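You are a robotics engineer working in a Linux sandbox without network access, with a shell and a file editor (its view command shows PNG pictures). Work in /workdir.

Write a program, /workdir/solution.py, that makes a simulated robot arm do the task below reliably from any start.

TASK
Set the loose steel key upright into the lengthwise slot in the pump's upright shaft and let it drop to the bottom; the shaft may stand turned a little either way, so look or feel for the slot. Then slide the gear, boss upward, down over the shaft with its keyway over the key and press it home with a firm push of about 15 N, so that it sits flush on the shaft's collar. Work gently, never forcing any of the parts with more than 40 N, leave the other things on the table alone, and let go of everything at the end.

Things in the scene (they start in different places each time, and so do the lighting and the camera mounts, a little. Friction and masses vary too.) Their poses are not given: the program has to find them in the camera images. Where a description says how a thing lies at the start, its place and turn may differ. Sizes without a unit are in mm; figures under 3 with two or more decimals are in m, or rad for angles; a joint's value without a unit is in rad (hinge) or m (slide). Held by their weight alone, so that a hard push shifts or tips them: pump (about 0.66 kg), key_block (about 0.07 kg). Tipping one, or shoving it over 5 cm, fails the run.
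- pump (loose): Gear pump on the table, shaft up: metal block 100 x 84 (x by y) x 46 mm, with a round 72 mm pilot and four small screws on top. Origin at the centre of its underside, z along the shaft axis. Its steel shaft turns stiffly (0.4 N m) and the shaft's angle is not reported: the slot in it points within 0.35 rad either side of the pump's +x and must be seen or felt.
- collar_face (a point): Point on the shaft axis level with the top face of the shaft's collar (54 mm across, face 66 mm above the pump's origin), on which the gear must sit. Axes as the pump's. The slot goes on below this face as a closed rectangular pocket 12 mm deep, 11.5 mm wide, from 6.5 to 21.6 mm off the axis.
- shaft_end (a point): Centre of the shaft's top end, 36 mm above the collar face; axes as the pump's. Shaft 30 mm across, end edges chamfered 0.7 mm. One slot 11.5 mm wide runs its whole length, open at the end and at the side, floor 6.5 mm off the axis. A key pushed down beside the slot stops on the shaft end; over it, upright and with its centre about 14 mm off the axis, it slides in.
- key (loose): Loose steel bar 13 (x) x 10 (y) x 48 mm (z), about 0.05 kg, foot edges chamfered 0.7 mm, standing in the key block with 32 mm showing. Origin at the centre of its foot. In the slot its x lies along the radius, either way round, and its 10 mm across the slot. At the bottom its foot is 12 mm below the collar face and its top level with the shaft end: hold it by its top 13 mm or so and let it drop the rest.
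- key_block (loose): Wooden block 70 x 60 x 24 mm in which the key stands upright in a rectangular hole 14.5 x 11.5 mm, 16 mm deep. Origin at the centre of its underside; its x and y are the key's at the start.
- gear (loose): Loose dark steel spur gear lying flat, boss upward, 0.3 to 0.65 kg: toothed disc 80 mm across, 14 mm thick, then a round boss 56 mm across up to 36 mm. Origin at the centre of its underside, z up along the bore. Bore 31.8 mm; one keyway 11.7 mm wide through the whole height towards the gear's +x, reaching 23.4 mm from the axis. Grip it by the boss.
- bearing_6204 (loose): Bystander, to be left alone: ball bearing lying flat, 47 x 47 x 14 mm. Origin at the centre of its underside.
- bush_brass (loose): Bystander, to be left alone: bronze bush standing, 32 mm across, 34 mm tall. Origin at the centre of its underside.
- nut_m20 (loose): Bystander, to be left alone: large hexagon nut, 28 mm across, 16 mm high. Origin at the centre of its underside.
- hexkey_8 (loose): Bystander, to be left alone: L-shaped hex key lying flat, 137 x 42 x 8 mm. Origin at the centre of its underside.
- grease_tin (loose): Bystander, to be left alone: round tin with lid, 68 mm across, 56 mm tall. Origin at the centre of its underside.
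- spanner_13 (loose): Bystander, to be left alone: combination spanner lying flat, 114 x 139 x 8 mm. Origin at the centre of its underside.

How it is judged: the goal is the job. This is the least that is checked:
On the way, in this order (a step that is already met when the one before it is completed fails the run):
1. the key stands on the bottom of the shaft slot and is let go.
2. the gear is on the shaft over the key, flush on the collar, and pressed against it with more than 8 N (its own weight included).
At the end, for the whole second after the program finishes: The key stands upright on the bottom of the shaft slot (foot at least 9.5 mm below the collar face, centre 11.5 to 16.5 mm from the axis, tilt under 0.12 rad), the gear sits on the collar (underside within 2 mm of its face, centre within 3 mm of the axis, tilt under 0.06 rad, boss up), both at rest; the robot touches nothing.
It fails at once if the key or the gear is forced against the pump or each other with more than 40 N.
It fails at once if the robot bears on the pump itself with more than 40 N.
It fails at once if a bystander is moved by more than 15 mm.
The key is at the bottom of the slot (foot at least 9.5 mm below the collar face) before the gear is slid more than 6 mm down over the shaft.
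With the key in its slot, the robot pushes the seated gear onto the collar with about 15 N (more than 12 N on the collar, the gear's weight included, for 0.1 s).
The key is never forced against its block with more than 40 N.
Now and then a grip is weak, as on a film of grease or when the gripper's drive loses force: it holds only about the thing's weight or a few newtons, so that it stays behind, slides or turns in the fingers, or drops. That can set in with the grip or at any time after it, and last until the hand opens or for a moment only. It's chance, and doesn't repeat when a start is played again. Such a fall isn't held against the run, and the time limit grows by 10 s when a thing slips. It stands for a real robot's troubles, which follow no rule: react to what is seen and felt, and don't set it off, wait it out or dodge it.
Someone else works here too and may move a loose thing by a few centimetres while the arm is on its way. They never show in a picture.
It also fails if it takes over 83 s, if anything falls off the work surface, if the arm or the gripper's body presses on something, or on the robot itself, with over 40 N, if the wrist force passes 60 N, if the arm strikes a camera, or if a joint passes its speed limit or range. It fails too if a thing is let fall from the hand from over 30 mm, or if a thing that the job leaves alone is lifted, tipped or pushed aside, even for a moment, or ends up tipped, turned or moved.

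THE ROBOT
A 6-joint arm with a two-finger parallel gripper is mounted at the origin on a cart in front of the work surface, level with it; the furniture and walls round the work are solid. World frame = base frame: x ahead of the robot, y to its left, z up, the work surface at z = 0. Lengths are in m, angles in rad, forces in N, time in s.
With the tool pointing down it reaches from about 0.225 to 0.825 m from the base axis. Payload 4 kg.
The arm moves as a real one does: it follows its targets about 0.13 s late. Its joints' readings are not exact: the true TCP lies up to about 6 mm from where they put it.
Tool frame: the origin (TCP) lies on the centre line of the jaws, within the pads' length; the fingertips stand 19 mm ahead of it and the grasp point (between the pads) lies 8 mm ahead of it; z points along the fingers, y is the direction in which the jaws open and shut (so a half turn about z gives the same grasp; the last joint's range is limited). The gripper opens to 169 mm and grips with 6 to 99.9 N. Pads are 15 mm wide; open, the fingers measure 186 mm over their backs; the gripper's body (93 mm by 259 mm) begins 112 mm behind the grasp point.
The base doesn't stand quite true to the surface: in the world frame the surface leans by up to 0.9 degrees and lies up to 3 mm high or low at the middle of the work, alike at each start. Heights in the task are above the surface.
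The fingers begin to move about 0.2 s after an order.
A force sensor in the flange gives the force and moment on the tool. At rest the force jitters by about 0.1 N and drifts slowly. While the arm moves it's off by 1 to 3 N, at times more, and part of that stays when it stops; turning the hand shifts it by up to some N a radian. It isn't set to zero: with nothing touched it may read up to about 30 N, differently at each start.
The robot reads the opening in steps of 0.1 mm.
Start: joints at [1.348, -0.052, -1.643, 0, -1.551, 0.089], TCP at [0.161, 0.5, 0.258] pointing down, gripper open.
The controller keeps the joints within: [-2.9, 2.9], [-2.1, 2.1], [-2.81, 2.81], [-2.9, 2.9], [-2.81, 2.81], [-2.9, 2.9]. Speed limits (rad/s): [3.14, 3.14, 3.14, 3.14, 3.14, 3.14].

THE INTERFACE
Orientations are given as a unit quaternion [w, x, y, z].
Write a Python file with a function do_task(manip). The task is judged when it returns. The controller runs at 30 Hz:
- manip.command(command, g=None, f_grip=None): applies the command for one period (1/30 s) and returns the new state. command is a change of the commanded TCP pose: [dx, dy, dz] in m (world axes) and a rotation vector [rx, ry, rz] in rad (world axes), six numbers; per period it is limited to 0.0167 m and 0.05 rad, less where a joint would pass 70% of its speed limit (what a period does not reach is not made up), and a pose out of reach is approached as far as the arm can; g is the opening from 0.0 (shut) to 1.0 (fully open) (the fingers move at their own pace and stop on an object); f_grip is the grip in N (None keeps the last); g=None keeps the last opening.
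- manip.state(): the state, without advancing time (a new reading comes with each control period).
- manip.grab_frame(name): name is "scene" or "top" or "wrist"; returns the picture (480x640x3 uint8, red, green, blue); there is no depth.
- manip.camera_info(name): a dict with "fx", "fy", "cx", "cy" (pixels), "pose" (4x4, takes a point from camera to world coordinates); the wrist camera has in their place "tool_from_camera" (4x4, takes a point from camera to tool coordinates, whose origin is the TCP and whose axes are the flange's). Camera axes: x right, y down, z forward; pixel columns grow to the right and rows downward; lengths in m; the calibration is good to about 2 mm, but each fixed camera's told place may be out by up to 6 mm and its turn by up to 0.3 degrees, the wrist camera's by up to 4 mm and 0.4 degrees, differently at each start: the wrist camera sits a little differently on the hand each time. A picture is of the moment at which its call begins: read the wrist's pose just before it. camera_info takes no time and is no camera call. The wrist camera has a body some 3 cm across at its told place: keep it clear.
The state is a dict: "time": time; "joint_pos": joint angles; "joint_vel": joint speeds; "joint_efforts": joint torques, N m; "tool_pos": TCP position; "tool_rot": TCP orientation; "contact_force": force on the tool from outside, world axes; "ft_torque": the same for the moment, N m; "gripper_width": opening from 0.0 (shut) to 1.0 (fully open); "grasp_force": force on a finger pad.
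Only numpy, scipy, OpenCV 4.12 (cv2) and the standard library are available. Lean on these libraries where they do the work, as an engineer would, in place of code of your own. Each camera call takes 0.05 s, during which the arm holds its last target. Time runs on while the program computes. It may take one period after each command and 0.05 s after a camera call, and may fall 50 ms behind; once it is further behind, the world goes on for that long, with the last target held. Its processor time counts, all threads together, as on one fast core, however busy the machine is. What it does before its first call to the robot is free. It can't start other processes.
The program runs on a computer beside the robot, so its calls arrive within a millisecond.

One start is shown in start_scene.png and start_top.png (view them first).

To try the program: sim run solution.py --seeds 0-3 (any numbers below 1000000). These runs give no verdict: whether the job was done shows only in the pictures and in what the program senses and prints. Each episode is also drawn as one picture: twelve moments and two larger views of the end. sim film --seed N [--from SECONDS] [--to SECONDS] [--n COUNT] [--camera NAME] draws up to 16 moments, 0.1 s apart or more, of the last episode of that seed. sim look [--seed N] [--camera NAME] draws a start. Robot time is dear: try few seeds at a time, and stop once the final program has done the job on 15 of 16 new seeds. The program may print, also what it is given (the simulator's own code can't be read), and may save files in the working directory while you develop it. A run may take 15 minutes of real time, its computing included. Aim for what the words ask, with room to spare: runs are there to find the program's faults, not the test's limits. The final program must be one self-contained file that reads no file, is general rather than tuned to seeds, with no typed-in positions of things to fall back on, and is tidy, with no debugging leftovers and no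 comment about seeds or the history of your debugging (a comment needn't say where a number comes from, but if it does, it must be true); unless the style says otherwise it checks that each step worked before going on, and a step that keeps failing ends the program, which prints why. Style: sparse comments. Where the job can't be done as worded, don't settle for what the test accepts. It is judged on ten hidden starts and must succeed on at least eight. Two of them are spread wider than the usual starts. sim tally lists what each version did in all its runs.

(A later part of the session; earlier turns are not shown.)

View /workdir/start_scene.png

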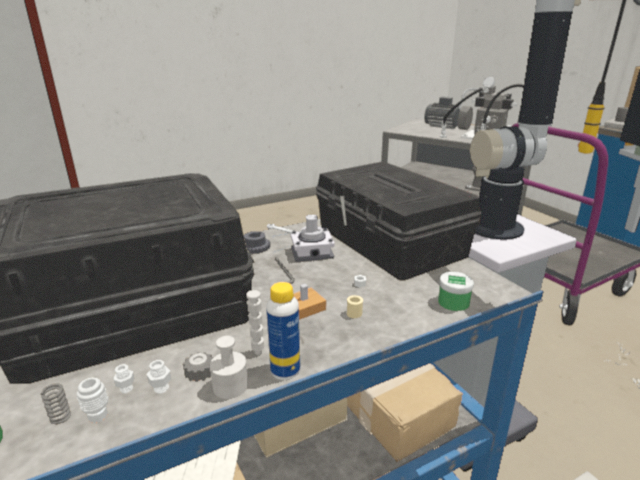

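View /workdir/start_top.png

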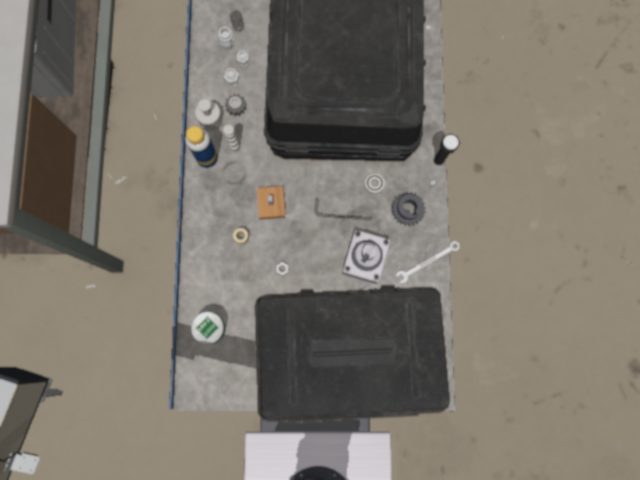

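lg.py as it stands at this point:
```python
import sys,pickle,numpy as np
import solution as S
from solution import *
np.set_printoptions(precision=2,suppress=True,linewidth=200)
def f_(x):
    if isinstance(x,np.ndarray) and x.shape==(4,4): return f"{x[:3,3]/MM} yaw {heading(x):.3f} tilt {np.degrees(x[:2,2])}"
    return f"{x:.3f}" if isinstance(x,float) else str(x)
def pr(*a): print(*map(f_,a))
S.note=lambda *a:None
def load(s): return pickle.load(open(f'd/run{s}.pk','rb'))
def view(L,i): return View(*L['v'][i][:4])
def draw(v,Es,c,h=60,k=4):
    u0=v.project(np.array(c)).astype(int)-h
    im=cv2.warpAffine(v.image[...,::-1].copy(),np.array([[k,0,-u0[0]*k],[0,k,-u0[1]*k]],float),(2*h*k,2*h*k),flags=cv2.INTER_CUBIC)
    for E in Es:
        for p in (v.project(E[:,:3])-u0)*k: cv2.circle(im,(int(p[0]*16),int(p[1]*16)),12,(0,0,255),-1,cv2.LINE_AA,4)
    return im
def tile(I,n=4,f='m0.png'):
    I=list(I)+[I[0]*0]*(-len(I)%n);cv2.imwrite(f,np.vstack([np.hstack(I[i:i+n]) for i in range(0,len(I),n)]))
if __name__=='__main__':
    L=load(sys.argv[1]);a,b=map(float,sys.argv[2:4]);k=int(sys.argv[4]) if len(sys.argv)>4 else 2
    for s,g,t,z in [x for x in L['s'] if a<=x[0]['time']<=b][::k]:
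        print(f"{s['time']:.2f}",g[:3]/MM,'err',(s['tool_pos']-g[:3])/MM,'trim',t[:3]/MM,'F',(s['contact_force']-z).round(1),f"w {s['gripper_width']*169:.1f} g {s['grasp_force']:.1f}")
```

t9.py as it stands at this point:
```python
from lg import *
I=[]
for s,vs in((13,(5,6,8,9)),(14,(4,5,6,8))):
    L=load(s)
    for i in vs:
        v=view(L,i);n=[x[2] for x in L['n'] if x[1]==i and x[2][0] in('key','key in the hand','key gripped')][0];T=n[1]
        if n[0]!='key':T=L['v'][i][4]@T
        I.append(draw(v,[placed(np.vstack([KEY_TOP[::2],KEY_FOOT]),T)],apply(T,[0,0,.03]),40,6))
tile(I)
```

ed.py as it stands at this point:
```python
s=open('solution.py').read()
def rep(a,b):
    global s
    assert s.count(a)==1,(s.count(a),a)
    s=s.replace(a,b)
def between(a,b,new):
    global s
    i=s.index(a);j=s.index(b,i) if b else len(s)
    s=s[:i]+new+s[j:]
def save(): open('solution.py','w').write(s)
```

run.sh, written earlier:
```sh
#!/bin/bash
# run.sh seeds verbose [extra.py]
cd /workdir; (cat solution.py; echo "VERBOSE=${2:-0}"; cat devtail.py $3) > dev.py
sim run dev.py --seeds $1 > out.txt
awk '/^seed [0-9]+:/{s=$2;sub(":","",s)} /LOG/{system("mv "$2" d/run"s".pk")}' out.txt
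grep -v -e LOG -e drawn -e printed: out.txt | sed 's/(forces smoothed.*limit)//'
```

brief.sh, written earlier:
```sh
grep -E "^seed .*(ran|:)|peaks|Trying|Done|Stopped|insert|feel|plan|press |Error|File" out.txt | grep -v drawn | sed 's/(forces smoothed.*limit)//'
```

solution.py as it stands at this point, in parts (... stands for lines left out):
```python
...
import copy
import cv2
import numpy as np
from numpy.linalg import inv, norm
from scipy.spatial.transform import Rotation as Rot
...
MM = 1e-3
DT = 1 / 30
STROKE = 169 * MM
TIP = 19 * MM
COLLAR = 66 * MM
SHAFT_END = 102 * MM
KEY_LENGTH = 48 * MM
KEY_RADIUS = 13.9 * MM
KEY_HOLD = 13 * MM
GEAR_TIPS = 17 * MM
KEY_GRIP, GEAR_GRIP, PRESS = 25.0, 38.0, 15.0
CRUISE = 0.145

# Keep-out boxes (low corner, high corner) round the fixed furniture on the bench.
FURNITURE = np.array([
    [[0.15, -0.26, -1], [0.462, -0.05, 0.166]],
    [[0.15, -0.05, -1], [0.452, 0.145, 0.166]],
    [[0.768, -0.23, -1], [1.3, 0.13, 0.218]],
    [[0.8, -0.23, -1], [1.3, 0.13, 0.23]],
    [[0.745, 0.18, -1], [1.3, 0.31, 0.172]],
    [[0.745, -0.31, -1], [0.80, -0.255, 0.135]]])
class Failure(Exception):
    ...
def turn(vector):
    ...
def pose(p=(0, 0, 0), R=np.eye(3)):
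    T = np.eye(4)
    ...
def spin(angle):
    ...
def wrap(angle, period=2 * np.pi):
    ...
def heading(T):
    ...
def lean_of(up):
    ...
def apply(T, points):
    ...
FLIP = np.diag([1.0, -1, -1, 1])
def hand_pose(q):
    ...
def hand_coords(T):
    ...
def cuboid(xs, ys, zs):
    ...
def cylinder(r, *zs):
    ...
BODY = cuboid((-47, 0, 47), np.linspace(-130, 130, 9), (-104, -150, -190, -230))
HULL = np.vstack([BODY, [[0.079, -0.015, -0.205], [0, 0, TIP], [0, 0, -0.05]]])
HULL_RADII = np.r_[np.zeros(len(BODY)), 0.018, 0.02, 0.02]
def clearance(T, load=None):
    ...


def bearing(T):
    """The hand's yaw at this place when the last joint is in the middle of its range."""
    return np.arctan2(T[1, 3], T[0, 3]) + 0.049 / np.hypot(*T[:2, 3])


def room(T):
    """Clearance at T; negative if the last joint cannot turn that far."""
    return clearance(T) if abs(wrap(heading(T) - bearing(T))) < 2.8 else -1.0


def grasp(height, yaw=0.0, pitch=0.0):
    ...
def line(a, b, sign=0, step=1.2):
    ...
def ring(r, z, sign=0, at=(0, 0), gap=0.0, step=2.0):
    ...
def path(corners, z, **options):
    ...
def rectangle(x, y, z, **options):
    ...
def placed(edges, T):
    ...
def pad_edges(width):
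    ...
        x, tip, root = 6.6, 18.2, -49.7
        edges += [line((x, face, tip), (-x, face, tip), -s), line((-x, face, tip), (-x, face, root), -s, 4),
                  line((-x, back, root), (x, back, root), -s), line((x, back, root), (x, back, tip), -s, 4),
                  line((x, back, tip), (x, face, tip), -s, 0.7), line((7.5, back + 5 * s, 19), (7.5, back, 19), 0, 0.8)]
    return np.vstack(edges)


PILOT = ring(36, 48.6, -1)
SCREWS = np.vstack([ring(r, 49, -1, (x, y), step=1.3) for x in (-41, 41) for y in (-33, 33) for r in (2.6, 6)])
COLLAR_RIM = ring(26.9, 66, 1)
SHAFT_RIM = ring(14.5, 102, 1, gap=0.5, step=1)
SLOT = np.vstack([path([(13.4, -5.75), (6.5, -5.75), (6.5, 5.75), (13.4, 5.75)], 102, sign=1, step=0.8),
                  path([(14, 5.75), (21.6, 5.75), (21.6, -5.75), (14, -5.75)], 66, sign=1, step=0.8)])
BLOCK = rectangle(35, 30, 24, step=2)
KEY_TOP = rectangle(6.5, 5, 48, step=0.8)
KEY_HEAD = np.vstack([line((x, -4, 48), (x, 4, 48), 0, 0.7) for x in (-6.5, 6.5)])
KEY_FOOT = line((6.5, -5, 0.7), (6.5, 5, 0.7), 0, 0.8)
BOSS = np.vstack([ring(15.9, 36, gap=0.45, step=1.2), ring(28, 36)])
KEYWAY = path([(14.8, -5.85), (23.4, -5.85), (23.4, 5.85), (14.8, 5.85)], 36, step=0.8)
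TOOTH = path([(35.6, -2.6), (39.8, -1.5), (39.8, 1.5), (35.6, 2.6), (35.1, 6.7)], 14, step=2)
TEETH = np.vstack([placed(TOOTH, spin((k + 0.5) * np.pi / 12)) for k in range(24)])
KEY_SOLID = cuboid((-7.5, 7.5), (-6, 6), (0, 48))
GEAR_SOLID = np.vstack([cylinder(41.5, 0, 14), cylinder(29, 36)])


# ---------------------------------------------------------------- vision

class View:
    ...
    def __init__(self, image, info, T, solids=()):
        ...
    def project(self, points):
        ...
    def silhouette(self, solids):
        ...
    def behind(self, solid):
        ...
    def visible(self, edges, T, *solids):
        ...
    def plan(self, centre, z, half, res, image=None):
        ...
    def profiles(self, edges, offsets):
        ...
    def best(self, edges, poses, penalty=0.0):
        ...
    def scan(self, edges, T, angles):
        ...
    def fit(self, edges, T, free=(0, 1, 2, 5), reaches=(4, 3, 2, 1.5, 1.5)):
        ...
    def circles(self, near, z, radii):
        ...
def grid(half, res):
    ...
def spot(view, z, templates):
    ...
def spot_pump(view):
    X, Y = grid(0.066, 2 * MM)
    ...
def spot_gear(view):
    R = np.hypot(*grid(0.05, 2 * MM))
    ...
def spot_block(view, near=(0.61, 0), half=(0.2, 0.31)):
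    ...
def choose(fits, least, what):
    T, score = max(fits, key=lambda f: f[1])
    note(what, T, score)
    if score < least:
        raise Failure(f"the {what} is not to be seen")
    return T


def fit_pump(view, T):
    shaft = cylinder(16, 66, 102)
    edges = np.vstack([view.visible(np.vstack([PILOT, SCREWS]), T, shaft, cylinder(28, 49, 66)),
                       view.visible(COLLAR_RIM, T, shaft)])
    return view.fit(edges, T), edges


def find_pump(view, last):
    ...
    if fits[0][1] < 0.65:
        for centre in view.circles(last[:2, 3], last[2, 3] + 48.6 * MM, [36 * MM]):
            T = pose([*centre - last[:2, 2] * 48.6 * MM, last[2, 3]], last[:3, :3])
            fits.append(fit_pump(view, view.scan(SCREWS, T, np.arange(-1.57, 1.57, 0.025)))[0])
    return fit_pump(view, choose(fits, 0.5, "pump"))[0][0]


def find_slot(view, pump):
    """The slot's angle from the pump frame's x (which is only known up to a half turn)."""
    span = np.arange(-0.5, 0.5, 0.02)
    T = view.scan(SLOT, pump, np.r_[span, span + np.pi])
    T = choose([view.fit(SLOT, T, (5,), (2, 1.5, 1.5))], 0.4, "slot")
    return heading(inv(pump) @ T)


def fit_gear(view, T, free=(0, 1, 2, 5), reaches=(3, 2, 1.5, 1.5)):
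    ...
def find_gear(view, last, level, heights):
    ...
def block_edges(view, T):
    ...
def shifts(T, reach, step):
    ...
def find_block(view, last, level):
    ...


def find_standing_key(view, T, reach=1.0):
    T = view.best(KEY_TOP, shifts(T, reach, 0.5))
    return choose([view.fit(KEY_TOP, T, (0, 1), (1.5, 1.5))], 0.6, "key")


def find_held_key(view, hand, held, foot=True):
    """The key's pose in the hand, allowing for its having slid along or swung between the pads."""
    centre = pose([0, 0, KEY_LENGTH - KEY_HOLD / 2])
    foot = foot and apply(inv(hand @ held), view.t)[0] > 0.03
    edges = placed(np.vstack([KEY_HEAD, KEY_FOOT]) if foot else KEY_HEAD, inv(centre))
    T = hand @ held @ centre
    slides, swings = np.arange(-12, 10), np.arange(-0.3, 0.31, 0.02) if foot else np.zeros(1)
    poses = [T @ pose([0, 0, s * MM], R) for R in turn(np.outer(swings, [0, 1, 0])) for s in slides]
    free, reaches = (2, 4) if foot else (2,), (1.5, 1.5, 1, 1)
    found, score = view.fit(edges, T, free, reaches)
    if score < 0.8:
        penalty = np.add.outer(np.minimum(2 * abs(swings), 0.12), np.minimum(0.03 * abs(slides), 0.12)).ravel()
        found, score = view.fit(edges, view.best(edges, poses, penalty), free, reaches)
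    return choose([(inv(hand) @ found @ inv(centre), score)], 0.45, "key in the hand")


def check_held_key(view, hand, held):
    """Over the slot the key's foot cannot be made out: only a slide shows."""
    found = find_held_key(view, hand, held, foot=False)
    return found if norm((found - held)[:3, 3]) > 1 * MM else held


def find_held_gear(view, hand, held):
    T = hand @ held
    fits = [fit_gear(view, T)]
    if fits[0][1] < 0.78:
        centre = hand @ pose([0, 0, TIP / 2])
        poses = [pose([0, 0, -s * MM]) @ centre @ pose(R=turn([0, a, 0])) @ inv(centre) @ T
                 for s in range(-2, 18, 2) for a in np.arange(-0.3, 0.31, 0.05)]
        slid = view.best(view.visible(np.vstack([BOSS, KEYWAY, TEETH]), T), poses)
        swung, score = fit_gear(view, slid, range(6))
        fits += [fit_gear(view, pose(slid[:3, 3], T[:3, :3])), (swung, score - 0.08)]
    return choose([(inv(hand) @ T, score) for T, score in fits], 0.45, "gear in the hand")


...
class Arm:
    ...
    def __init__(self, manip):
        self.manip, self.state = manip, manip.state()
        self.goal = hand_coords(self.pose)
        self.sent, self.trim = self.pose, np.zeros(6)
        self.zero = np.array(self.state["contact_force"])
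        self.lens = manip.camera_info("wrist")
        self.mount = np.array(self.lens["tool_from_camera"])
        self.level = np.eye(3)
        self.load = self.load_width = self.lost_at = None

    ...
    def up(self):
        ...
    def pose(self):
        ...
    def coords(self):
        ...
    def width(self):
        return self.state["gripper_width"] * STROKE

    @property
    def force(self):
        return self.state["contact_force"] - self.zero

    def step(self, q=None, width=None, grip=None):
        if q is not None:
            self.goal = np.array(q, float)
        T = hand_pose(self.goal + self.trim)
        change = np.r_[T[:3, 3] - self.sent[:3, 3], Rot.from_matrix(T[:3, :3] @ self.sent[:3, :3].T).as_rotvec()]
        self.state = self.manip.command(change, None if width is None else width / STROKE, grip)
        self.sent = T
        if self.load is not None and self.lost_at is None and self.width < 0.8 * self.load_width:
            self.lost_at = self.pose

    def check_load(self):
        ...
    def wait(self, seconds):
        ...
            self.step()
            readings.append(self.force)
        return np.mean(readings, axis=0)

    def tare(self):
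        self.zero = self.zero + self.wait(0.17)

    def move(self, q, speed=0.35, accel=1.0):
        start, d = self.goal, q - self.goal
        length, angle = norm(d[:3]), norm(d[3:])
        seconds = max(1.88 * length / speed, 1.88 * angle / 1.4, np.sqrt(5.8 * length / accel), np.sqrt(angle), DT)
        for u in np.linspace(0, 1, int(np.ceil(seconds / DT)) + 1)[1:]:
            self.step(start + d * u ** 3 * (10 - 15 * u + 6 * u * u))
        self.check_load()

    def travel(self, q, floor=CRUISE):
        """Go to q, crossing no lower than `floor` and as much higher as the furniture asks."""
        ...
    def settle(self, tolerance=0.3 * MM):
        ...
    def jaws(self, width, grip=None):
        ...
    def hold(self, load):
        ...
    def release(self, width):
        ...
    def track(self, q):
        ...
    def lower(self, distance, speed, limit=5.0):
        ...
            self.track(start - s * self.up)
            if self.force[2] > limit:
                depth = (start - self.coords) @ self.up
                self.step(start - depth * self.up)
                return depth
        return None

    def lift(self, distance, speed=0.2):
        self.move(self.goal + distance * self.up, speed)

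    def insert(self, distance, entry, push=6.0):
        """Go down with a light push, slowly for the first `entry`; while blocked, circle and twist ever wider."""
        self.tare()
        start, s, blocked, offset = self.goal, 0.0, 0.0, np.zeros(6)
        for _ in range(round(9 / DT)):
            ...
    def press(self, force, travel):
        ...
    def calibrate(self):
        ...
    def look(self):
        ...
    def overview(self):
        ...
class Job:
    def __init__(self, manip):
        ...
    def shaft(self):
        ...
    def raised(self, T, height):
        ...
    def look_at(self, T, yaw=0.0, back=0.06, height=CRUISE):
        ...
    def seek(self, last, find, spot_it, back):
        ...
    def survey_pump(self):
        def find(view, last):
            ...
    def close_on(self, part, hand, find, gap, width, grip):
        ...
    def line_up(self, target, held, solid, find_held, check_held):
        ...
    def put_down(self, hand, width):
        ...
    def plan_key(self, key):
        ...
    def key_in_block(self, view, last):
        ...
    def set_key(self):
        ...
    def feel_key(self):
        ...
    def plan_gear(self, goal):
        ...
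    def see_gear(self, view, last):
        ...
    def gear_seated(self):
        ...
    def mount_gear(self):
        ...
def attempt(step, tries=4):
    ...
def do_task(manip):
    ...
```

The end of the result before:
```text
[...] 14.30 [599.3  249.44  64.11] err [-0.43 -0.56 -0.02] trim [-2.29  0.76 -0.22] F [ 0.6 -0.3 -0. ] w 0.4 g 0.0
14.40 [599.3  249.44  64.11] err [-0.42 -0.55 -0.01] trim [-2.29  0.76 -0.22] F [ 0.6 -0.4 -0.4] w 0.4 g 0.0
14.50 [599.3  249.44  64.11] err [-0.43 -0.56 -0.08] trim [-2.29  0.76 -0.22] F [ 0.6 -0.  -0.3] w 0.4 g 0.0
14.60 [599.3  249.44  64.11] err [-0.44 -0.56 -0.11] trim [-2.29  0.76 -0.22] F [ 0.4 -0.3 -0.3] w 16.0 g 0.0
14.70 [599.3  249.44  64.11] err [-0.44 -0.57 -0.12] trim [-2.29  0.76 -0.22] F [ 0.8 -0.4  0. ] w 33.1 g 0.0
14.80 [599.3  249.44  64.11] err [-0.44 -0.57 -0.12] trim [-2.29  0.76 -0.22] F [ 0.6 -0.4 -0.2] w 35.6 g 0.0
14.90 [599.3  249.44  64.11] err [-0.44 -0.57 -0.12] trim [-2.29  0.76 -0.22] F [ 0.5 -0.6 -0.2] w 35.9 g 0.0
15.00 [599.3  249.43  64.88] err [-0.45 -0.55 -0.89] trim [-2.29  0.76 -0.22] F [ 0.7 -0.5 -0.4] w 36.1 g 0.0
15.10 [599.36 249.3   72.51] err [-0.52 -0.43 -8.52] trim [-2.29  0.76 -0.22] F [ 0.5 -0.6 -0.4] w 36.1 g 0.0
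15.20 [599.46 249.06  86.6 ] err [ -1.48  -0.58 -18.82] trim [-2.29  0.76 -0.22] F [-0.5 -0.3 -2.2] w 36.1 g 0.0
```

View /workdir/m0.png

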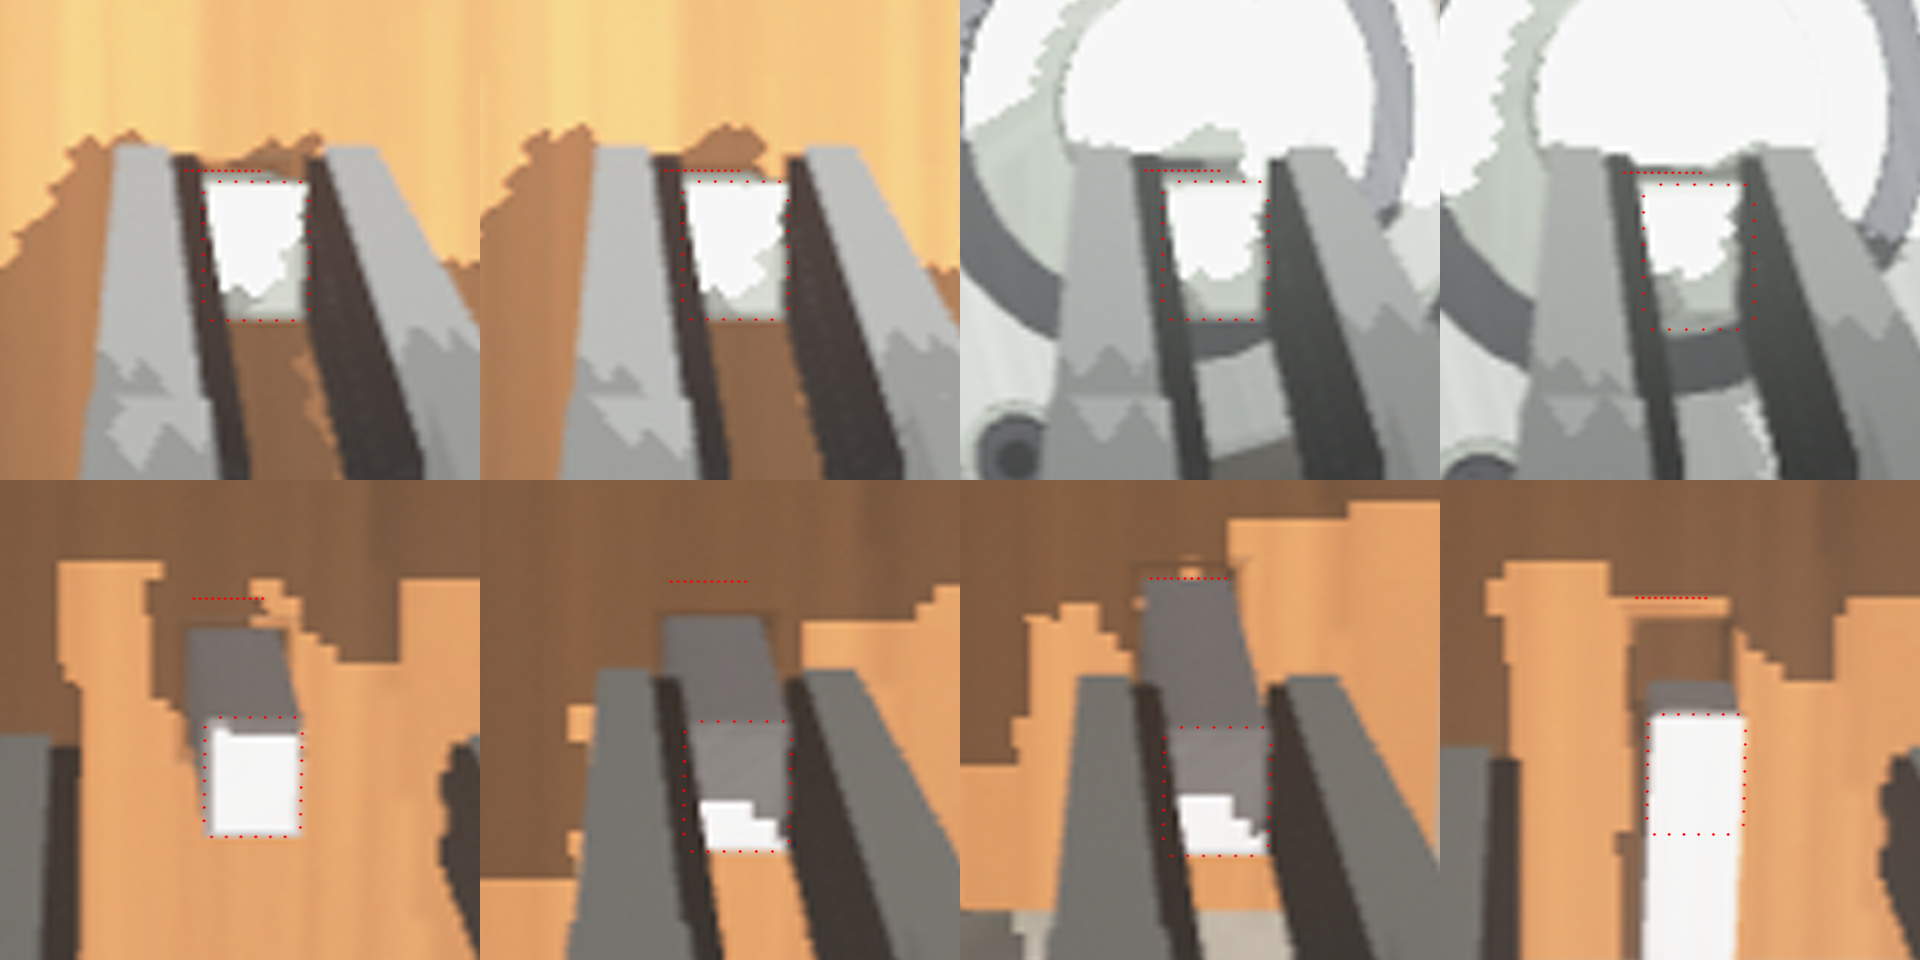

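```bash
cd /workdir; cat > x2.py <<'E'
def _do(m):
    j=Job(m);a=j.arm;a.level=turn([.015,.009,0]);a.step(width=.036)
    key=j.seek(j.block,j.key_in_block,spot_block,.03)
    j.close_on(key,grasp(.035),j.key_in_block,.022,(.008,.011),6)
    for w in np.arange(9.4,10.15,.05):
        a.step(width=w*MM);a.wait(.3);print(round(w,2),round(a.width/MM,2),round(a.state['grasp_force'],2))
    a.jaws(0,25);a.lift(.03);a.travel(hand_coords(pose([.58,-.09,0.002])@pose(R=turn([0,-.45,0]))@grasp(.035)),.1);a.wait(.3);a.jaws(.04);a.wait(.5)
    for yaw,back,h in((0,.05,.145),(0,.07,.04),(0,.0,.04),(.5,0.02,.04)):
        j.look_at(pose([.55,-.09,0]),yaw,back,h)
    a.travel(np.array([0.3, 0.4, 0.26, 0, 0, 0.6]));a.overview()
E
./run.sh 4 0 x2.py; cp d/run4.pk d/runly.pk; cp d/run14.pk d/runly2.pk
cat > t9.py <<'E'
from lg import *
L=load('ly');n=len(L['v']);I=[draw(view(L,i),[],[.55,-.09,0],48,5) for i in range(n-5,n)]
L=load('ly2');I+=[draw(view(L,i),[],[.57,.25,0.03],48,5) for i in (7,8)]
tile(I)
E
python3 t9.py
```

View /workdir/m0.png

```text
seed 4: ran (28.92 s)
  peaks : {'wrist_N': 10.32, 'joint_speed': 0.44}
    9.4 9.94 6.0
    9.45 9.94 6.0
    9.5 9.94 6.0
    9.55 9.94 6.0
    9.6 9.94 6.0
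    9.65 9.94 6.0
    9.7 9.94 6.0
    9.75 9.94 6.0
    9.8 9.94 5.93
    9.85 9.94 4.41
    9.9 9.94 2.9
    9.95 9.94 1.45
    10.0 9.94 0.2
    10.05 10.08 0.01
    10.1 10.08 0.01
1 run
```

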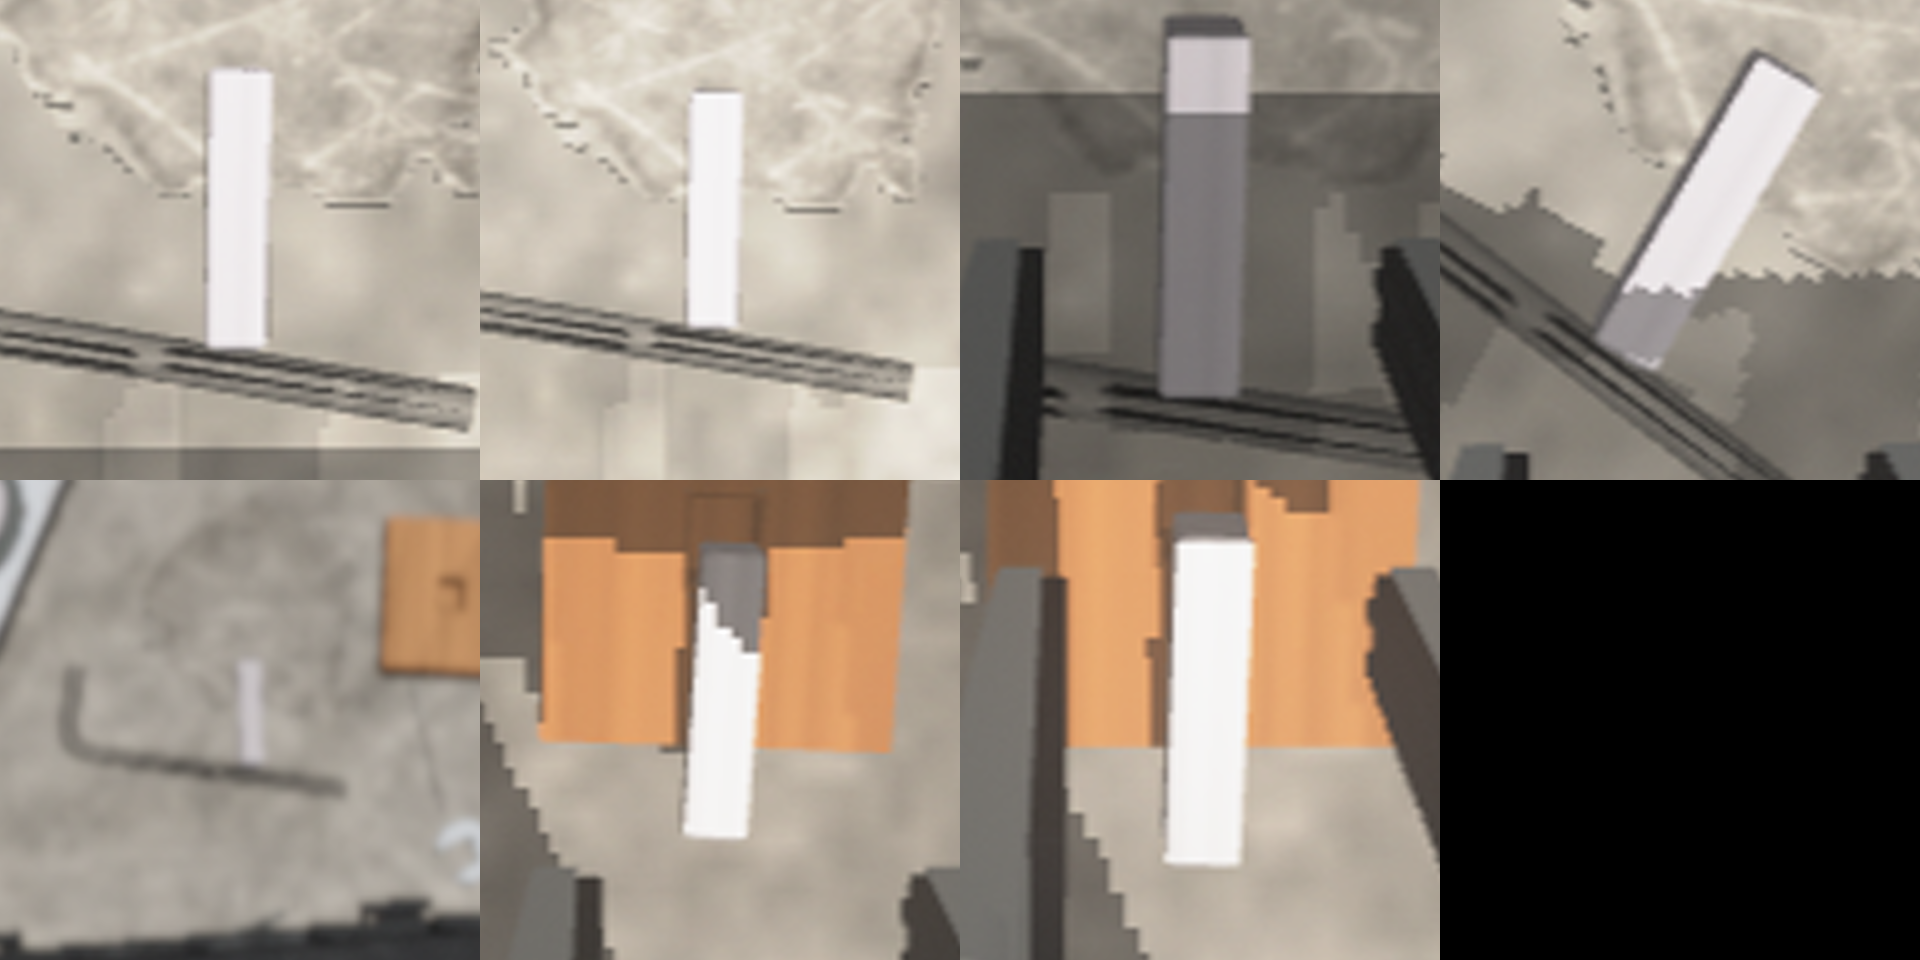

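```bash
cd /workdir; cat > e4.py <<'E'
from ed import *
rep("CRUISE = 0.145","KEY_OPENING, GEAR_OPENING = 36 * MM, 70 * MM\nCRUISE = 0.165")
between("KEY_HEAD = ","BOSS = np","")
rep("KEY_SOLID = cuboid((-7.5, 7.5), (-6, 6), (0, 48))","KEY_SOLID = cuboid((-7.5, 7.5), (-7.5, 7.5), (0, 48))")
rep("PILOT = ring",'''def held_key_edges(width):
    """The two top edges and the camera-side foot edge that run from pad to pad, whichever way the key is gripped."""
    x = 6.5 if width < 11.5 * MM else 5
    head = np.vstack([line((side, -4, 48), (side, 4, 48), 0, 0.7) for side in (-x, x)])
    return head, line((x, -5, 0), (x, 5, 0), 0, 0.8)


PILOT = ring''')
between("def find_held_key(","def find_held_gear(",'''def find_held_key(view, arm, held, over_slot=False):
    """The key's pose in the hand, allowing for its having slid along or swung between the pads."""
    side = apply(inv(arm.pose @ held), view.t)[0]
    if abs(side) < 0.03:  # seen end on, a slide does not show
        return held
    head, foot = held_key_edges(arm.width)
    whole = side > 0 and not over_slot
    centre = pose([0, 0, KEY_LENGTH - KEY_HOLD / 2])
    edges, T = placed(np.vstack([head, foot]) if whole else head, inv(centre)), arm.pose @ held @ centre
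    free, reaches = (2, 4) if whole else (2,), (1.5, 1.5, 1, 1)
    found, score = view.fit(edges, T, free, reaches)
    if score < 0.8:
        slides, swings = np.arange(-12, 4), np.arange(-0.3, 0.31, 0.02) if whole else np.zeros(1)
        poses = [T @ pose([0, 0, s * MM], R) for R in turn(np.outer(swings, [0, 1, 0])) for s in slides]
        moved, better = view.fit(edges, view.best(edges, poses, np.repeat(0.4 * abs(swings), len(slides))), free, reaches)
        found = moved if better > max(score + 0.2, 0.8) else T
    found = inv(arm.pose) @ found @ inv(centre)
    note("key in the hand", found, score)
    return found if whole or norm((found - held)[:3, 3]) > 1.5 * MM else held


''')
rep("""def find_held_gear(view, hand, held):
    T = hand @ held
""","""def find_held_gear(view, arm, held):
    hand = arm.pose
    T = hand @ held
""")
rep("def move(self, q, speed=0.35, accel=1.0):","def move(self, q, speed=0.35, until=lambda: False):")
rep("np.sqrt(5.8 * length / accel)","np.sqrt(5.8 * length)")
rep("""(10 - 15 * u + 6 * u * u))
""","""(10 - 15 * u + 6 * u * u))
            if until():
                self.step(self.coords)
                break
""")
rep("""    def step(self, q=None, width=None, grip=None):
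""","""    def grip_weak(self):
        return self.state["grasp_force"] < 0.6 * self.grip

    def step(self, q=None, width=None, grip=None):
        self.grip = grip or self.grip
""")
rep("self.level = np.eye(3)","self.level, self.grip = np.eye(3), KEY_GRIP")
rep("""    def lift(self, distance, speed=0.2):
        self.move(self.goal + distance * self.up, speed)
""",'''    def lift(self, distance):
        self.move(self.goal + distance * self.up, 0.2)

    def lift_load(self, distance):
        """Lift slowly; stops and returns False as soon as the grip weakens."""
        target = self.goal + distance * self.up
        self.move(target, 0.06, self.grip_weak)
        return np.allclose(self.goal, target)
''')
between("    def seek(",None,'''    def seek(self, last, find, spot_it, back, height=CRUISE):
        """Find a part with the wrist camera; failing that, stand aside and ask the top camera where to look."""
        try:
            return find(self.look_at(last, 0, back, height), last)
        except Failure:
            self.arm.travel(ASIDE)
            last = pose(spot_it(self.arm.overview())[:3, 3], self.arm.level)
            return find(self.look_at(last, 0, back + 0.02, height), last)

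    def survey_pump(self):
        def find(view, last):
            T = find_pump(view, last)
            edges = pump_edges(view, T)
            T = view.fit(edges, T, range(6), (2, 1.5))[0]
            edges = np.vstack([edges, placed(np.vstack([SHAFT_RIM, SLOT]), spin(find_slot(view, T)))])
            T = view.fit(edges, T, range(6), (2, 1.5, 1.5, 1.5))[0]
            self.slot = find_slot(view, T)
            return T

        self.pump = self.seek(self.pump, find, spot_pump, 0.09, 0.145)
        self.arm.level = turn([*lean_of(self.pump[:3, 2]), 0])

    def hover(self, part, hand, find, gap):
        """Centre the hand `gap` above its grasp of a part, by sight; the part's pose."""
        arm = self.arm
        for k in range(4):
            if room(part @ hand) < -4 * MM:
                raise Failure("there is no room for the hand")
            q = hand_coords(self.raised(part @ hand, gap))
            away = norm((q - arm.goal)[:2])
            if k and away < 3 * MM:
                arm.move(q)
                return part
            arm.travel(q, q[2] if k and away < 0.015 else CRUISE)
            arm.settle(0.8 * MM)
            part = find(arm.look(), part)
        raise Failure("the part does not stay in one place")

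    def close_on(self, part, hand, find, gap, width, grip):
        """Go down on a part and grip it; its pose in the hand."""
        arm = self.arm
        part, opening = self.hover(part, hand, find, gap), arm.width
        if arm.lower(gap, 0.04, 6) is not None:
            arm.lift(gap)
            raise Failure("the hand met something on the way down")
        arm.jaws(0, grip)
        if abs(arm.width - width) > 1.5 * MM or arm.grip_weak():
            self.let_go(opening)
            raise Failure("the grip did not take")
        return inv(arm.pose) @ part

    def let_go(self, opening):
        self.arm.release(opening)
        self.arm.lift(0.04)

    def line_up(self, target, held, solid, find_held, check_held):
        """Bring the held part to `target` (shaft frame), watching both the part and the pump."""
        arm = self.arm
        q = hand_coords(self.shaft @ target @ inv(held))
        view = self.look_at(self.pump, q[5], 0.065, q[2] + 0.02)
        for k in range(5):
            arm.check_load()
            held = (check_held if k else find_held)(view, arm, held)
            self.pump = find_pump(view.behind(apply(arm.pose @ held, solid)), self.pump)
            T = self.shaft @ target @ inv(held)
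            if room(T, 2.87) < 0:
                raise Failure("there is no room for the hand at the pump")
            q = hand_coords(T)
            if norm((q - arm.goal)[:2]) < 2 * MM:
                arm.move(q)
                arm.settle()
                return held
            arm.travel(q + 7 * MM * arm.up, q[2])
            arm.wait(0.33)
            view = arm.look()
        raise Failure("the part does not come to rest over the shaft")

    # ------------------------------------------------------------ key
    # While the key is handled, its frame is turned so that y runs from pad to pad.

    def plan_slotting(self, hand, across):
        """The roomier of the key's two poses over the slot, and its merit."""
        options = []
        for angle in np.array([0, np.pi]) + across * np.pi / 2:
            target = pose([KEY_RADIUS, 0, SHAFT_END + 5 * MM]) @ spin(angle)
            put = self.raised(self.shaft @ target @ hand, -0.037)
            options.append((min(room(put), 0.012) - 0.001 * abs(heading(put)), target))
        return max(options, key=lambda o: o[0])

    def plan_key(self, key):
        """Quarter turns about the key and the grasp that leave most room."""
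        options = []
        for pitch in np.arange(-0.6, 0.61, 0.15):
            hand = grasp(KEY_LENGTH - KEY_HOLD, 0, pitch)
            for quarters in range(4):
                take = key @ spin(quarters * np.pi / 2) @ hand
                merit = min(room(take), 0.012) + self.plan_slotting(hand, quarters % 2)[0]
                cost = 0.001 * abs(heading(take)) + 0.01 * abs(pitch) + 0.003 * (quarters % 2)
                options.append((merit - cost, quarters, hand))
        return max(options, key=lambda o: o[0])[1:]

    def see_block(self, view, last):
        self.block = find_block(view, last, self.arm.level)
        return self.block

    def see_key(self, view, last):
        key = find_standing_key(view, self.see_block(view, last) @ pose([0, 0, 8 * MM]))
        return key @ spin(np.round(heading(inv(key) @ last) / (np.pi / 2)) * np.pi / 2)

    def take_key(self):
        arm = self.arm
        arm.step(width=KEY_OPENING)
        key = self.seek(self.block, self.see_block, spot_block, 0.03) @ pose([0, 0, 8 * MM])
        quarters, hand = self.plan_key(key)
        key = key @ spin(quarters * np.pi / 2)
        note("plan key", quarters, key @ hand, room(key @ hand))
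        held = self.close_on(key, hand, self.see_key, 0.022, (13 if quarters % 2 else 10) * MM, KEY_GRIP)
        held, depth = pose([held[0, 3], 0, held[2, 3]], hand[:3, :3].T), arm.goal[2]
        held = inv(arm.pose) @ arm.look().fit(held_key_edges(arm.width)[0], arm.pose @ held, (0,), (2, 1.5, 1.5))[0]
        note("key gripped", held)
        arm.hold(apply(held, KEY_SOLID))
        try:
            firm = arm.lift_load(0.022)
            arm.wait(0.13)
            before, held = held, find_held_key(arm.look(), arm, held, over_slot=not firm)
            if not firm or arm.grip_weak() or norm((held - before)[:3, 3]) > 3 * MM:
                raise Failure("the grip on the key is weak")
        except Failure:
            if arm.goal[2] - depth < 0.014:
                arm.load = None  # its foot is still in the hole
            self.return_key(held)
            raise
        return held

    def return_key(self, held):
        """Stand the key, if it is still in the hand, back in its block, and open the hand."""
        arm = self.arm
        try:
            for height in (40 * MM, 28 * MM) if arm.load is not None and arm.lost_at is None else ():
                angles = np.array([0, np.pi]) + (arm.width > 11.5 * MM) * np.pi / 2
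                options = [self.block @ pose([0, 0, height]) @ spin(a) @ inv(held) for a in angles]
                q = hand_coords(max(options, key=lambda T: min(room(T), 0.005) + 0.001 * T[:3, 0] @ arm.pose[:3, 0]))
                if norm((q - arm.goal)[:2]) > 5 * MM:
                    arm.travel(q, 0.18)
                elif q[2] < arm.goal[2]:
                    arm.move(q)
                arm.settle()
                self.see_block(arm.look(), self.block)
            if arm.load is not None:
                arm.insert(0.014, 0.008)
        finally:
            self.let_go(KEY_OPENING)

    def slot_key(self, held):
        arm = self.arm
        target = self.plan_slotting(inv(held), arm.width > 11.5 * MM)[1]
        try:
            for _ in range(2):
                held = self.line_up(target, held, KEY_SOLID, find_held_key, partial(find_held_key, over_slot=True))
                free = apply(inv(held), cuboid((-7.5, 7.5), (0,), (19,)))[:, 2].min()
                if arm.insert(free + 1.5 * MM, 8 * MM):
                    break
            else:
                raise Failure("the key does not enter the slot")
            # With a greasy grip the hand can go all the way down while the key stays on the shaft end.
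            view, head = arm.look(), held_key_edges(arm.width)[0]
            stuck = held @ pose([0, 0, free - 3.5 * MM])
            scores = [view.fit(head, arm.pose @ T, (0,), (1.5, 1))[1] for T in (held, stuck)]
            note("stuck?", *scores)
            if scores[1] > max(scores[0] + 0.3, 0.8):
                held = stuck
                raise Failure("the key was pushed up between the fingers")
        except Failure:
            if arm.lost_at is None or norm((arm.lost_at - self.pump)[:2, 3]) > 0.025:
                self.return_key(held)
                raise
        arm.release(22 * MM)

    def feel_key(self):
        """Touch the key where it stands out beside the shaft; push its foot inward if it hangs on the collar."""
        arm = self.arm
        arm.lift(0.022)
        arm.step(width=0, grip=10)
        yaw = np.pi * (self.shaft[0, 0] < 0)

        def tips_at(radius, height):
            return hand_coords(self.shaft @ pose([radius * MM, 0, 0]) @ grasp(height, yaw))

        for _ in range(3):
            arm.travel(tips_at(23.5, SHAFT_END + 20 * MM), 0)
            arm.wait(0.23)
            self.pump = find_pump(arm.look(), self.pump)
            arm.move(tips_at(23.5, SHAFT_END + 16 * MM))
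            depth = arm.lower(21 * MM, 0.018, 3)
            note("feel", depth and 16 * MM - depth)
            if depth is None or depth > 12 * MM:
                arm.lift(0.02)
                if depth is None:
                    raise Failure("the key is not in the slot")
                return
            arm.lift(6 * MM)
            arm.move(tips_at(42, SHAFT_END + 16 * MM))
            if arm.lower(46 * MM, 0.04) is None:
                arm.move(tips_at(28.8, COLLAR + 6 * MM), 0.02, lambda: norm(arm.force) > 5)
                arm.wait(0.3)
                arm.move(tips_at(36, COLLAR + 6 * MM))
            arm.lift(0.05)
        raise Failure("the key does not drop to the bottom of the slot")

    def set_key(self):
        self.slot_key(self.take_key())
        self.feel_key()

    # ------------------------------------------------------------ gear

    def plan_gear(self, start, goal):
        """The grasp that leaves most room with the gear at both poses, or None."""
        options = []
        for pitch in (0, 0.2, -0.2, 0.35, -0.35):
            upright = grasp(GEAR_TIPS, 0, pitch)
            for yaw in np.arange(-np.pi, np.pi, 0.06):
                hand = spin(yaw) @ upright
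                take, put = start @ hand, goal @ hand
                fingers = apply(inv(self.pump) @ take, cuboid((-8, 8), (-49, 49), (19,)))
                beside_pump = (abs(fingers) - [0.05, 0.042, 0.05]).max(1).min()
                space = min(room(take), room(put) - 3 * MM, 2 * beside_pump)
                if space > 2 * MM:
                    a, b = hand_coords(take)[5], hand_coords(put)[5]
                    near_stop = max(abs(a - bearing(take)), abs(b - bearing(put)), 2.6) - 2.6
                    cost = 0.002 * (abs(a - self.arm.goal[5]) + abs(b - a)) + 0.02 * (near_stop + abs(pitch))
                    options.append((min(space, 0.02) - cost, hand, space))
            if any(o[2] > 0.012 for o in options):
                break
        return max(options, key=lambda o: o[0], default=(0, None))[1]

    def see_gear(self, view, last):
        heights = [self.pump[2, 3]]
        if norm((last - self.pump)[:2, 3]) < 0.09:
            heights += [self.pump[2, 3] + z for z in (COLLAR, SHAFT_END)]
        self.gear = find_gear(view, last, self.arm.level, heights)
        return self.gear

    def gear_seated(self):
        T = inv(self.shaft) @ self.gear
        note("seat", T)
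        return norm(T[:2, 3]) < 4 * MM and abs(T[2, 3] - COLLAR) < 5 * MM

    def grip_gear(self, hand):
        note("plan gear", self.gear @ hand, room(self.gear @ hand))
        held = self.close_on(self.gear, hand, self.see_gear, 0.028, 55.5 * MM, GEAR_GRIP)
        self.arm.tare()
        return held

    def take_gear(self, hand):
        """Lift the gear a little; its pose in the hand and its weight."""
        arm = self.arm
        held = self.grip_gear(hand)
        arm.hold(apply(held, GEAR_SOLID))
        try:
            before = find_held_gear(arm.look(), arm, held)
            firm = arm.lift_load(0.012)
            arm.wait(0.17)
            weight = -arm.wait(0.13)[2]
            held = find_held_gear(arm.look(), arm, before)
            if not firm or arm.grip_weak() or norm((held - before)[:3, 3]) > 2.5 * MM:
                raise Failure("the grip on the gear is weak")
        except Failure:
            self.lay_gear(self.gear, held)
            raise
        return held, np.clip(weight, 3, 6.4)

    def lay_gear(self, place, held):
        """Lay the gear, if it is still in the hand, down at `place`, and open the hand."""
        arm = self.arm
        try:
            arm.check_load()
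            q = hand_coords(self.raised(place, 0.012) @ inv(held))
            if norm((q - arm.goal)[:2]) > 0.01:
                arm.travel(q, 0.18)
            elif abs(q[5] - arm.goal[5]) > 0.1:
                arm.travel(q, q[2])
            arm.wait(0.2)
            arm.lower(arm.goal[2] - q[2] + 0.013, 0.025, 4)
        finally:
            self.gear = place if arm.lost_at is None else arm.lost_at
            self.let_go(GEAR_OPENING)

    def turn_gear(self, goal):
        """Turn the gear where it lies, so that one grasp can then take it to `goal`."""
        for angle in sorted(np.arange(-3, 3.1, 0.4), key=abs)[2:]:
            place = self.gear @ spin(angle)
            hand = self.plan_gear(self.gear, place)
            if hand is not None and self.plan_gear(place, goal) is not None:
                return self.lay_gear(place, self.take_gear(hand)[0])
        raise Failure("there is no room to grip the gear")

    def mount_gear(self):
        arm = self.arm
        arm.step(width=GEAR_OPENING)
        self.seek(pose(self.gear[:3, 3], arm.level), self.see_gear, spot_gear, 0.05)
        home = self.shaft @ pose([0, 0, COLLAR])
        hand = self.plan_gear(self.gear, home)
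        if hand is None:
            self.turn_gear(home)
            raise Failure("the gear had to be turned first")
        if self.gear_seated():
            held, weight = self.grip_gear(hand), 0.0
        else:
            held, weight = self.take_gear(hand)
            try:
                for _ in range(2):
                    held = self.line_up(pose([0, 0, SHAFT_END + 6 * MM]), held, GEAR_SOLID, find_held_gear, find_held_gear)
                    if arm.insert(37 * MM, 9 * MM):
                        break
                    held = find_held_gear(arm.look(), arm, held)
                    if (inv(home) @ arm.pose @ held)[2, 3] < 5 * MM:  # it has slid ahead of the hand
                        break
                else:
                    raise Failure("the gear does not pass over the shaft and key")
            except Failure:
                self.lay_gear(self.gear, held)
                raise
        arm.load = None
        pressed = arm.press(PRESS + weight, 0.035)
        note("pressed at", inv(self.shaft) @ arm.pose @ held)
        self.let_go(GEAR_OPENING)
        arm.wait(0.2)
        view, self.gear = arm.look(), self.shaft @ pose([0, 0, COLLAR])
        self.pump = find_pump(view.behind(apply(self.see_gear(view, self.gear), GEAR_SOLID)), self.pump)
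        if not (pressed and self.gear_seated()):
            raise Failure("the gear is not pressed home")


def attempt(step, tries=4):
    for k in range(tries):
        try:
            return step()
        except Failure as failure:
            if k == tries - 1:
                raise
            print(f"Trying again: {failure}.")


def do_task(manip):
    try:
        job = Job(manip)
        for step in (job.survey_pump, job.set_key, job.mount_gear):
            attempt(step)
        print("Done: the key is in its slot and the gear is pressed home.")
    except Failure as failure:
        print(f"Stopped: {failure}.")
''')
rep("CRUISE = 0.165\n","CRUISE = 0.165\nASIDE = np.array([0.3, 0.4, 0.26, 0, 0, 0.6])  # out of the top camera's way\n")
rep("def room(T):","def room(T, reach=2.8):");rep("< 2.8 else -1.0","< reach else -1.0")
between("def fit_pump(","def find_slot(",'''def pump_edges(view, T):
    shaft = cylinder(16, 66, 102)
    return np.vstack([view.visible(np.vstack([PILOT, SCREWS]), T, shaft, cylinder(28, 49, 66)),
                      view.visible(COLLAR_RIM, T, shaft)])


def find_pump(view, last):
    def refine(T):
        return view.fit(pump_edges(view, T), T)

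    fits = [refine(last)]
    if fits[0][1] < 0.7:
        for centre in view.circles(last[:2, 3], last[2, 3] + 48.6 * MM, [36 * MM]):
            T = pose([*centre - last[:2, 2] * 48.6 * MM, last[2, 3]], last[:3, :3])
            fits.append(refine(view.scan(SCREWS, T, np.arange(-1.57, 1.57, 0.025))))
    return refine(choose(fits, 0.55, "pump"))[0]


''')
save()
E
python3 e4.py; time ./run.sh 14-21 1 > /dev/null; sed -i 's/feel|/feel|stuck|/' brief.sh; sh brief.sh
```

```text
seed 14: ran (10.48 s)
  peaks : {'wrist_N': 2.54, 'joint_speed': 0.25}
      4.8 v3 plan key 0 [600.21 249.83  63.66] yaw -0.036 tilt [-0.41  0.98] 0.0947
      File "/workdir/dev.py", line 1081, in do_task
      File "/workdir/dev.py", line 1051, in do_task
      File "/workdir/dev.py", line 1040, in attempt
      File "/workdir/dev.py", line 914, in set_key
      File "/workdir/dev.py", line 862, in slot_key
    NameError: name 'partial' is not defined
seed 15: ran (12.22 s)
  peaks : {'wrist_N': 2.27, 'joint_speed': 0.25}
      6.5 v3 plan key 0 [ 661.93 -246.72   57.89] yaw 0.235 tilt [-0.84  1.12] 0.0324
      File "/workdir/dev.py", line 1081, in do_task
      File "/workdir/dev.py", line 1051, in do_task
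      File "/workdir/dev.py", line 1040, in attempt
      File "/workdir/dev.py", line 914, in set_key
      File "/workdir/dev.py", line 862, in slot_key
    NameError: name 'partial' is not defined
seed 16: ran (12.82 s)
  peaks : {'wrist_N': 2.48, 'joint_speed': 0.35}; upsets: ['pump was moved 20 mm at 2.4 s']
      6.7 v3 plan key 0 [489.14 200.95  64.41] yaw -0.179 tilt [-24.83   5.36] 0.0199
      File "/workdir/dev.py", line 1081, in do_task
      File "/workdir/dev.py", line 1051, in do_task
      File "/workdir/dev.py", line 1040, in attempt
      File "/workdir/dev.py", line 914, in set_key
      File "/workdir/dev.py", line 862, in slot_key
    NameError: name 'partial' is not defined
seed 17: ran (13.75 s)
  peaks : {'wrist_N': 2.21, 'joint_speed': 0.41}
      7.3 v3 plan key 0 [572.38 225.33  63.21] yaw -0.823 tilt [-0.25  0.77] 0.0251
      File "/workdir/dev.py", line 1081, in do_task
      File "/workdir/dev.py", line 1051, in do_task
      File "/workdir/dev.py", line 1040, in attempt
      File "/workdir/dev.py", line 914, in set_key
      File "/workdir/dev.py", line 862, in slot_key
    NameError: name 'partial' is not defined
seed 18: ran (11.68 s)
  peaks : {'wrist_N': 2.29, 'joint_speed': 0.41}; upsets: ['pump was moved 35 mm at 2.8 s']
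      5.5 v3 plan key 0 [621.04 243.63  63.04] yaw 0.559 tilt [-0.03  0.89] 0.0277
      File "/workdir/dev.py", line 1081, in do_task
      File "/workdir/dev.py", line 1051, in do_task
      File "/workdir/dev.py", line 1040, in attempt
      File "/workdir/dev.py", line 914, in set_key
      File "/workdir/dev.py", line 862, in slot_key
    NameError: name 'partial' is not defined
seed 19: ran (12.47 s, 0.05 s of it while the program computed)
  peaks : {'wrist_N': 2.4, 'joint_speed': 0.44}
      6.5 v3 plan key 0 [630.1  133.49  63.63] yaw -0.516 tilt [ 7.24 -3.17] 0.0238
      File "/workdir/dev.py", line 1081, in do_task
      File "/workdir/dev.py", line 1051, in do_task
      File "/workdir/dev.py", line 1040, in attempt
      File "/workdir/dev.py", line 914, in set_key
      File "/workdir/dev.py", line 862, in slot_key
    NameError: name 'partial' is not defined
seed 20: ran (11.88 s)
  peaks : {'wrist_N': 2.46, 'joint_speed': 0.25}; upsets: ['pump was moved 26 mm at 2.4 s']
      6.0 v3 plan key 0 [622.95 214.9   62.79] yaw -0.246 tilt [-0.76  1.84] 0.0463
      File "/workdir/dev.py", line 1081, in do_task
      File "/workdir/dev.py", line 1051, in do_task
      File "/workdir/dev.py", line 1040, in attempt
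      File "/workdir/dev.py", line 914, in set_key
      File "/workdir/dev.py", line 862, in slot_key
    NameError: name 'partial' is not defined
seed 21: ran (12.52 s)
  peaks : {'wrist_N': 2.17, 'joint_speed': 0.41}
      6.5 v3 plan key 0 [ 674.07 -220.03   58.69] yaw 0.662 tilt [-0.38  0.84] 0.0214
      File "/workdir/dev.py", line 1081, in do_task
      File "/workdir/dev.py", line 1051, in do_task
      File "/workdir/dev.py", line 1040, in attempt
      File "/workdir/dev.py", line 914, in set_key
      File "/workdir/dev.py", line 862, in slot_key
    NameError: name 'partial' is not defined

real	1m57.215s
user	0m0.117s
sys	0m0.045s
```

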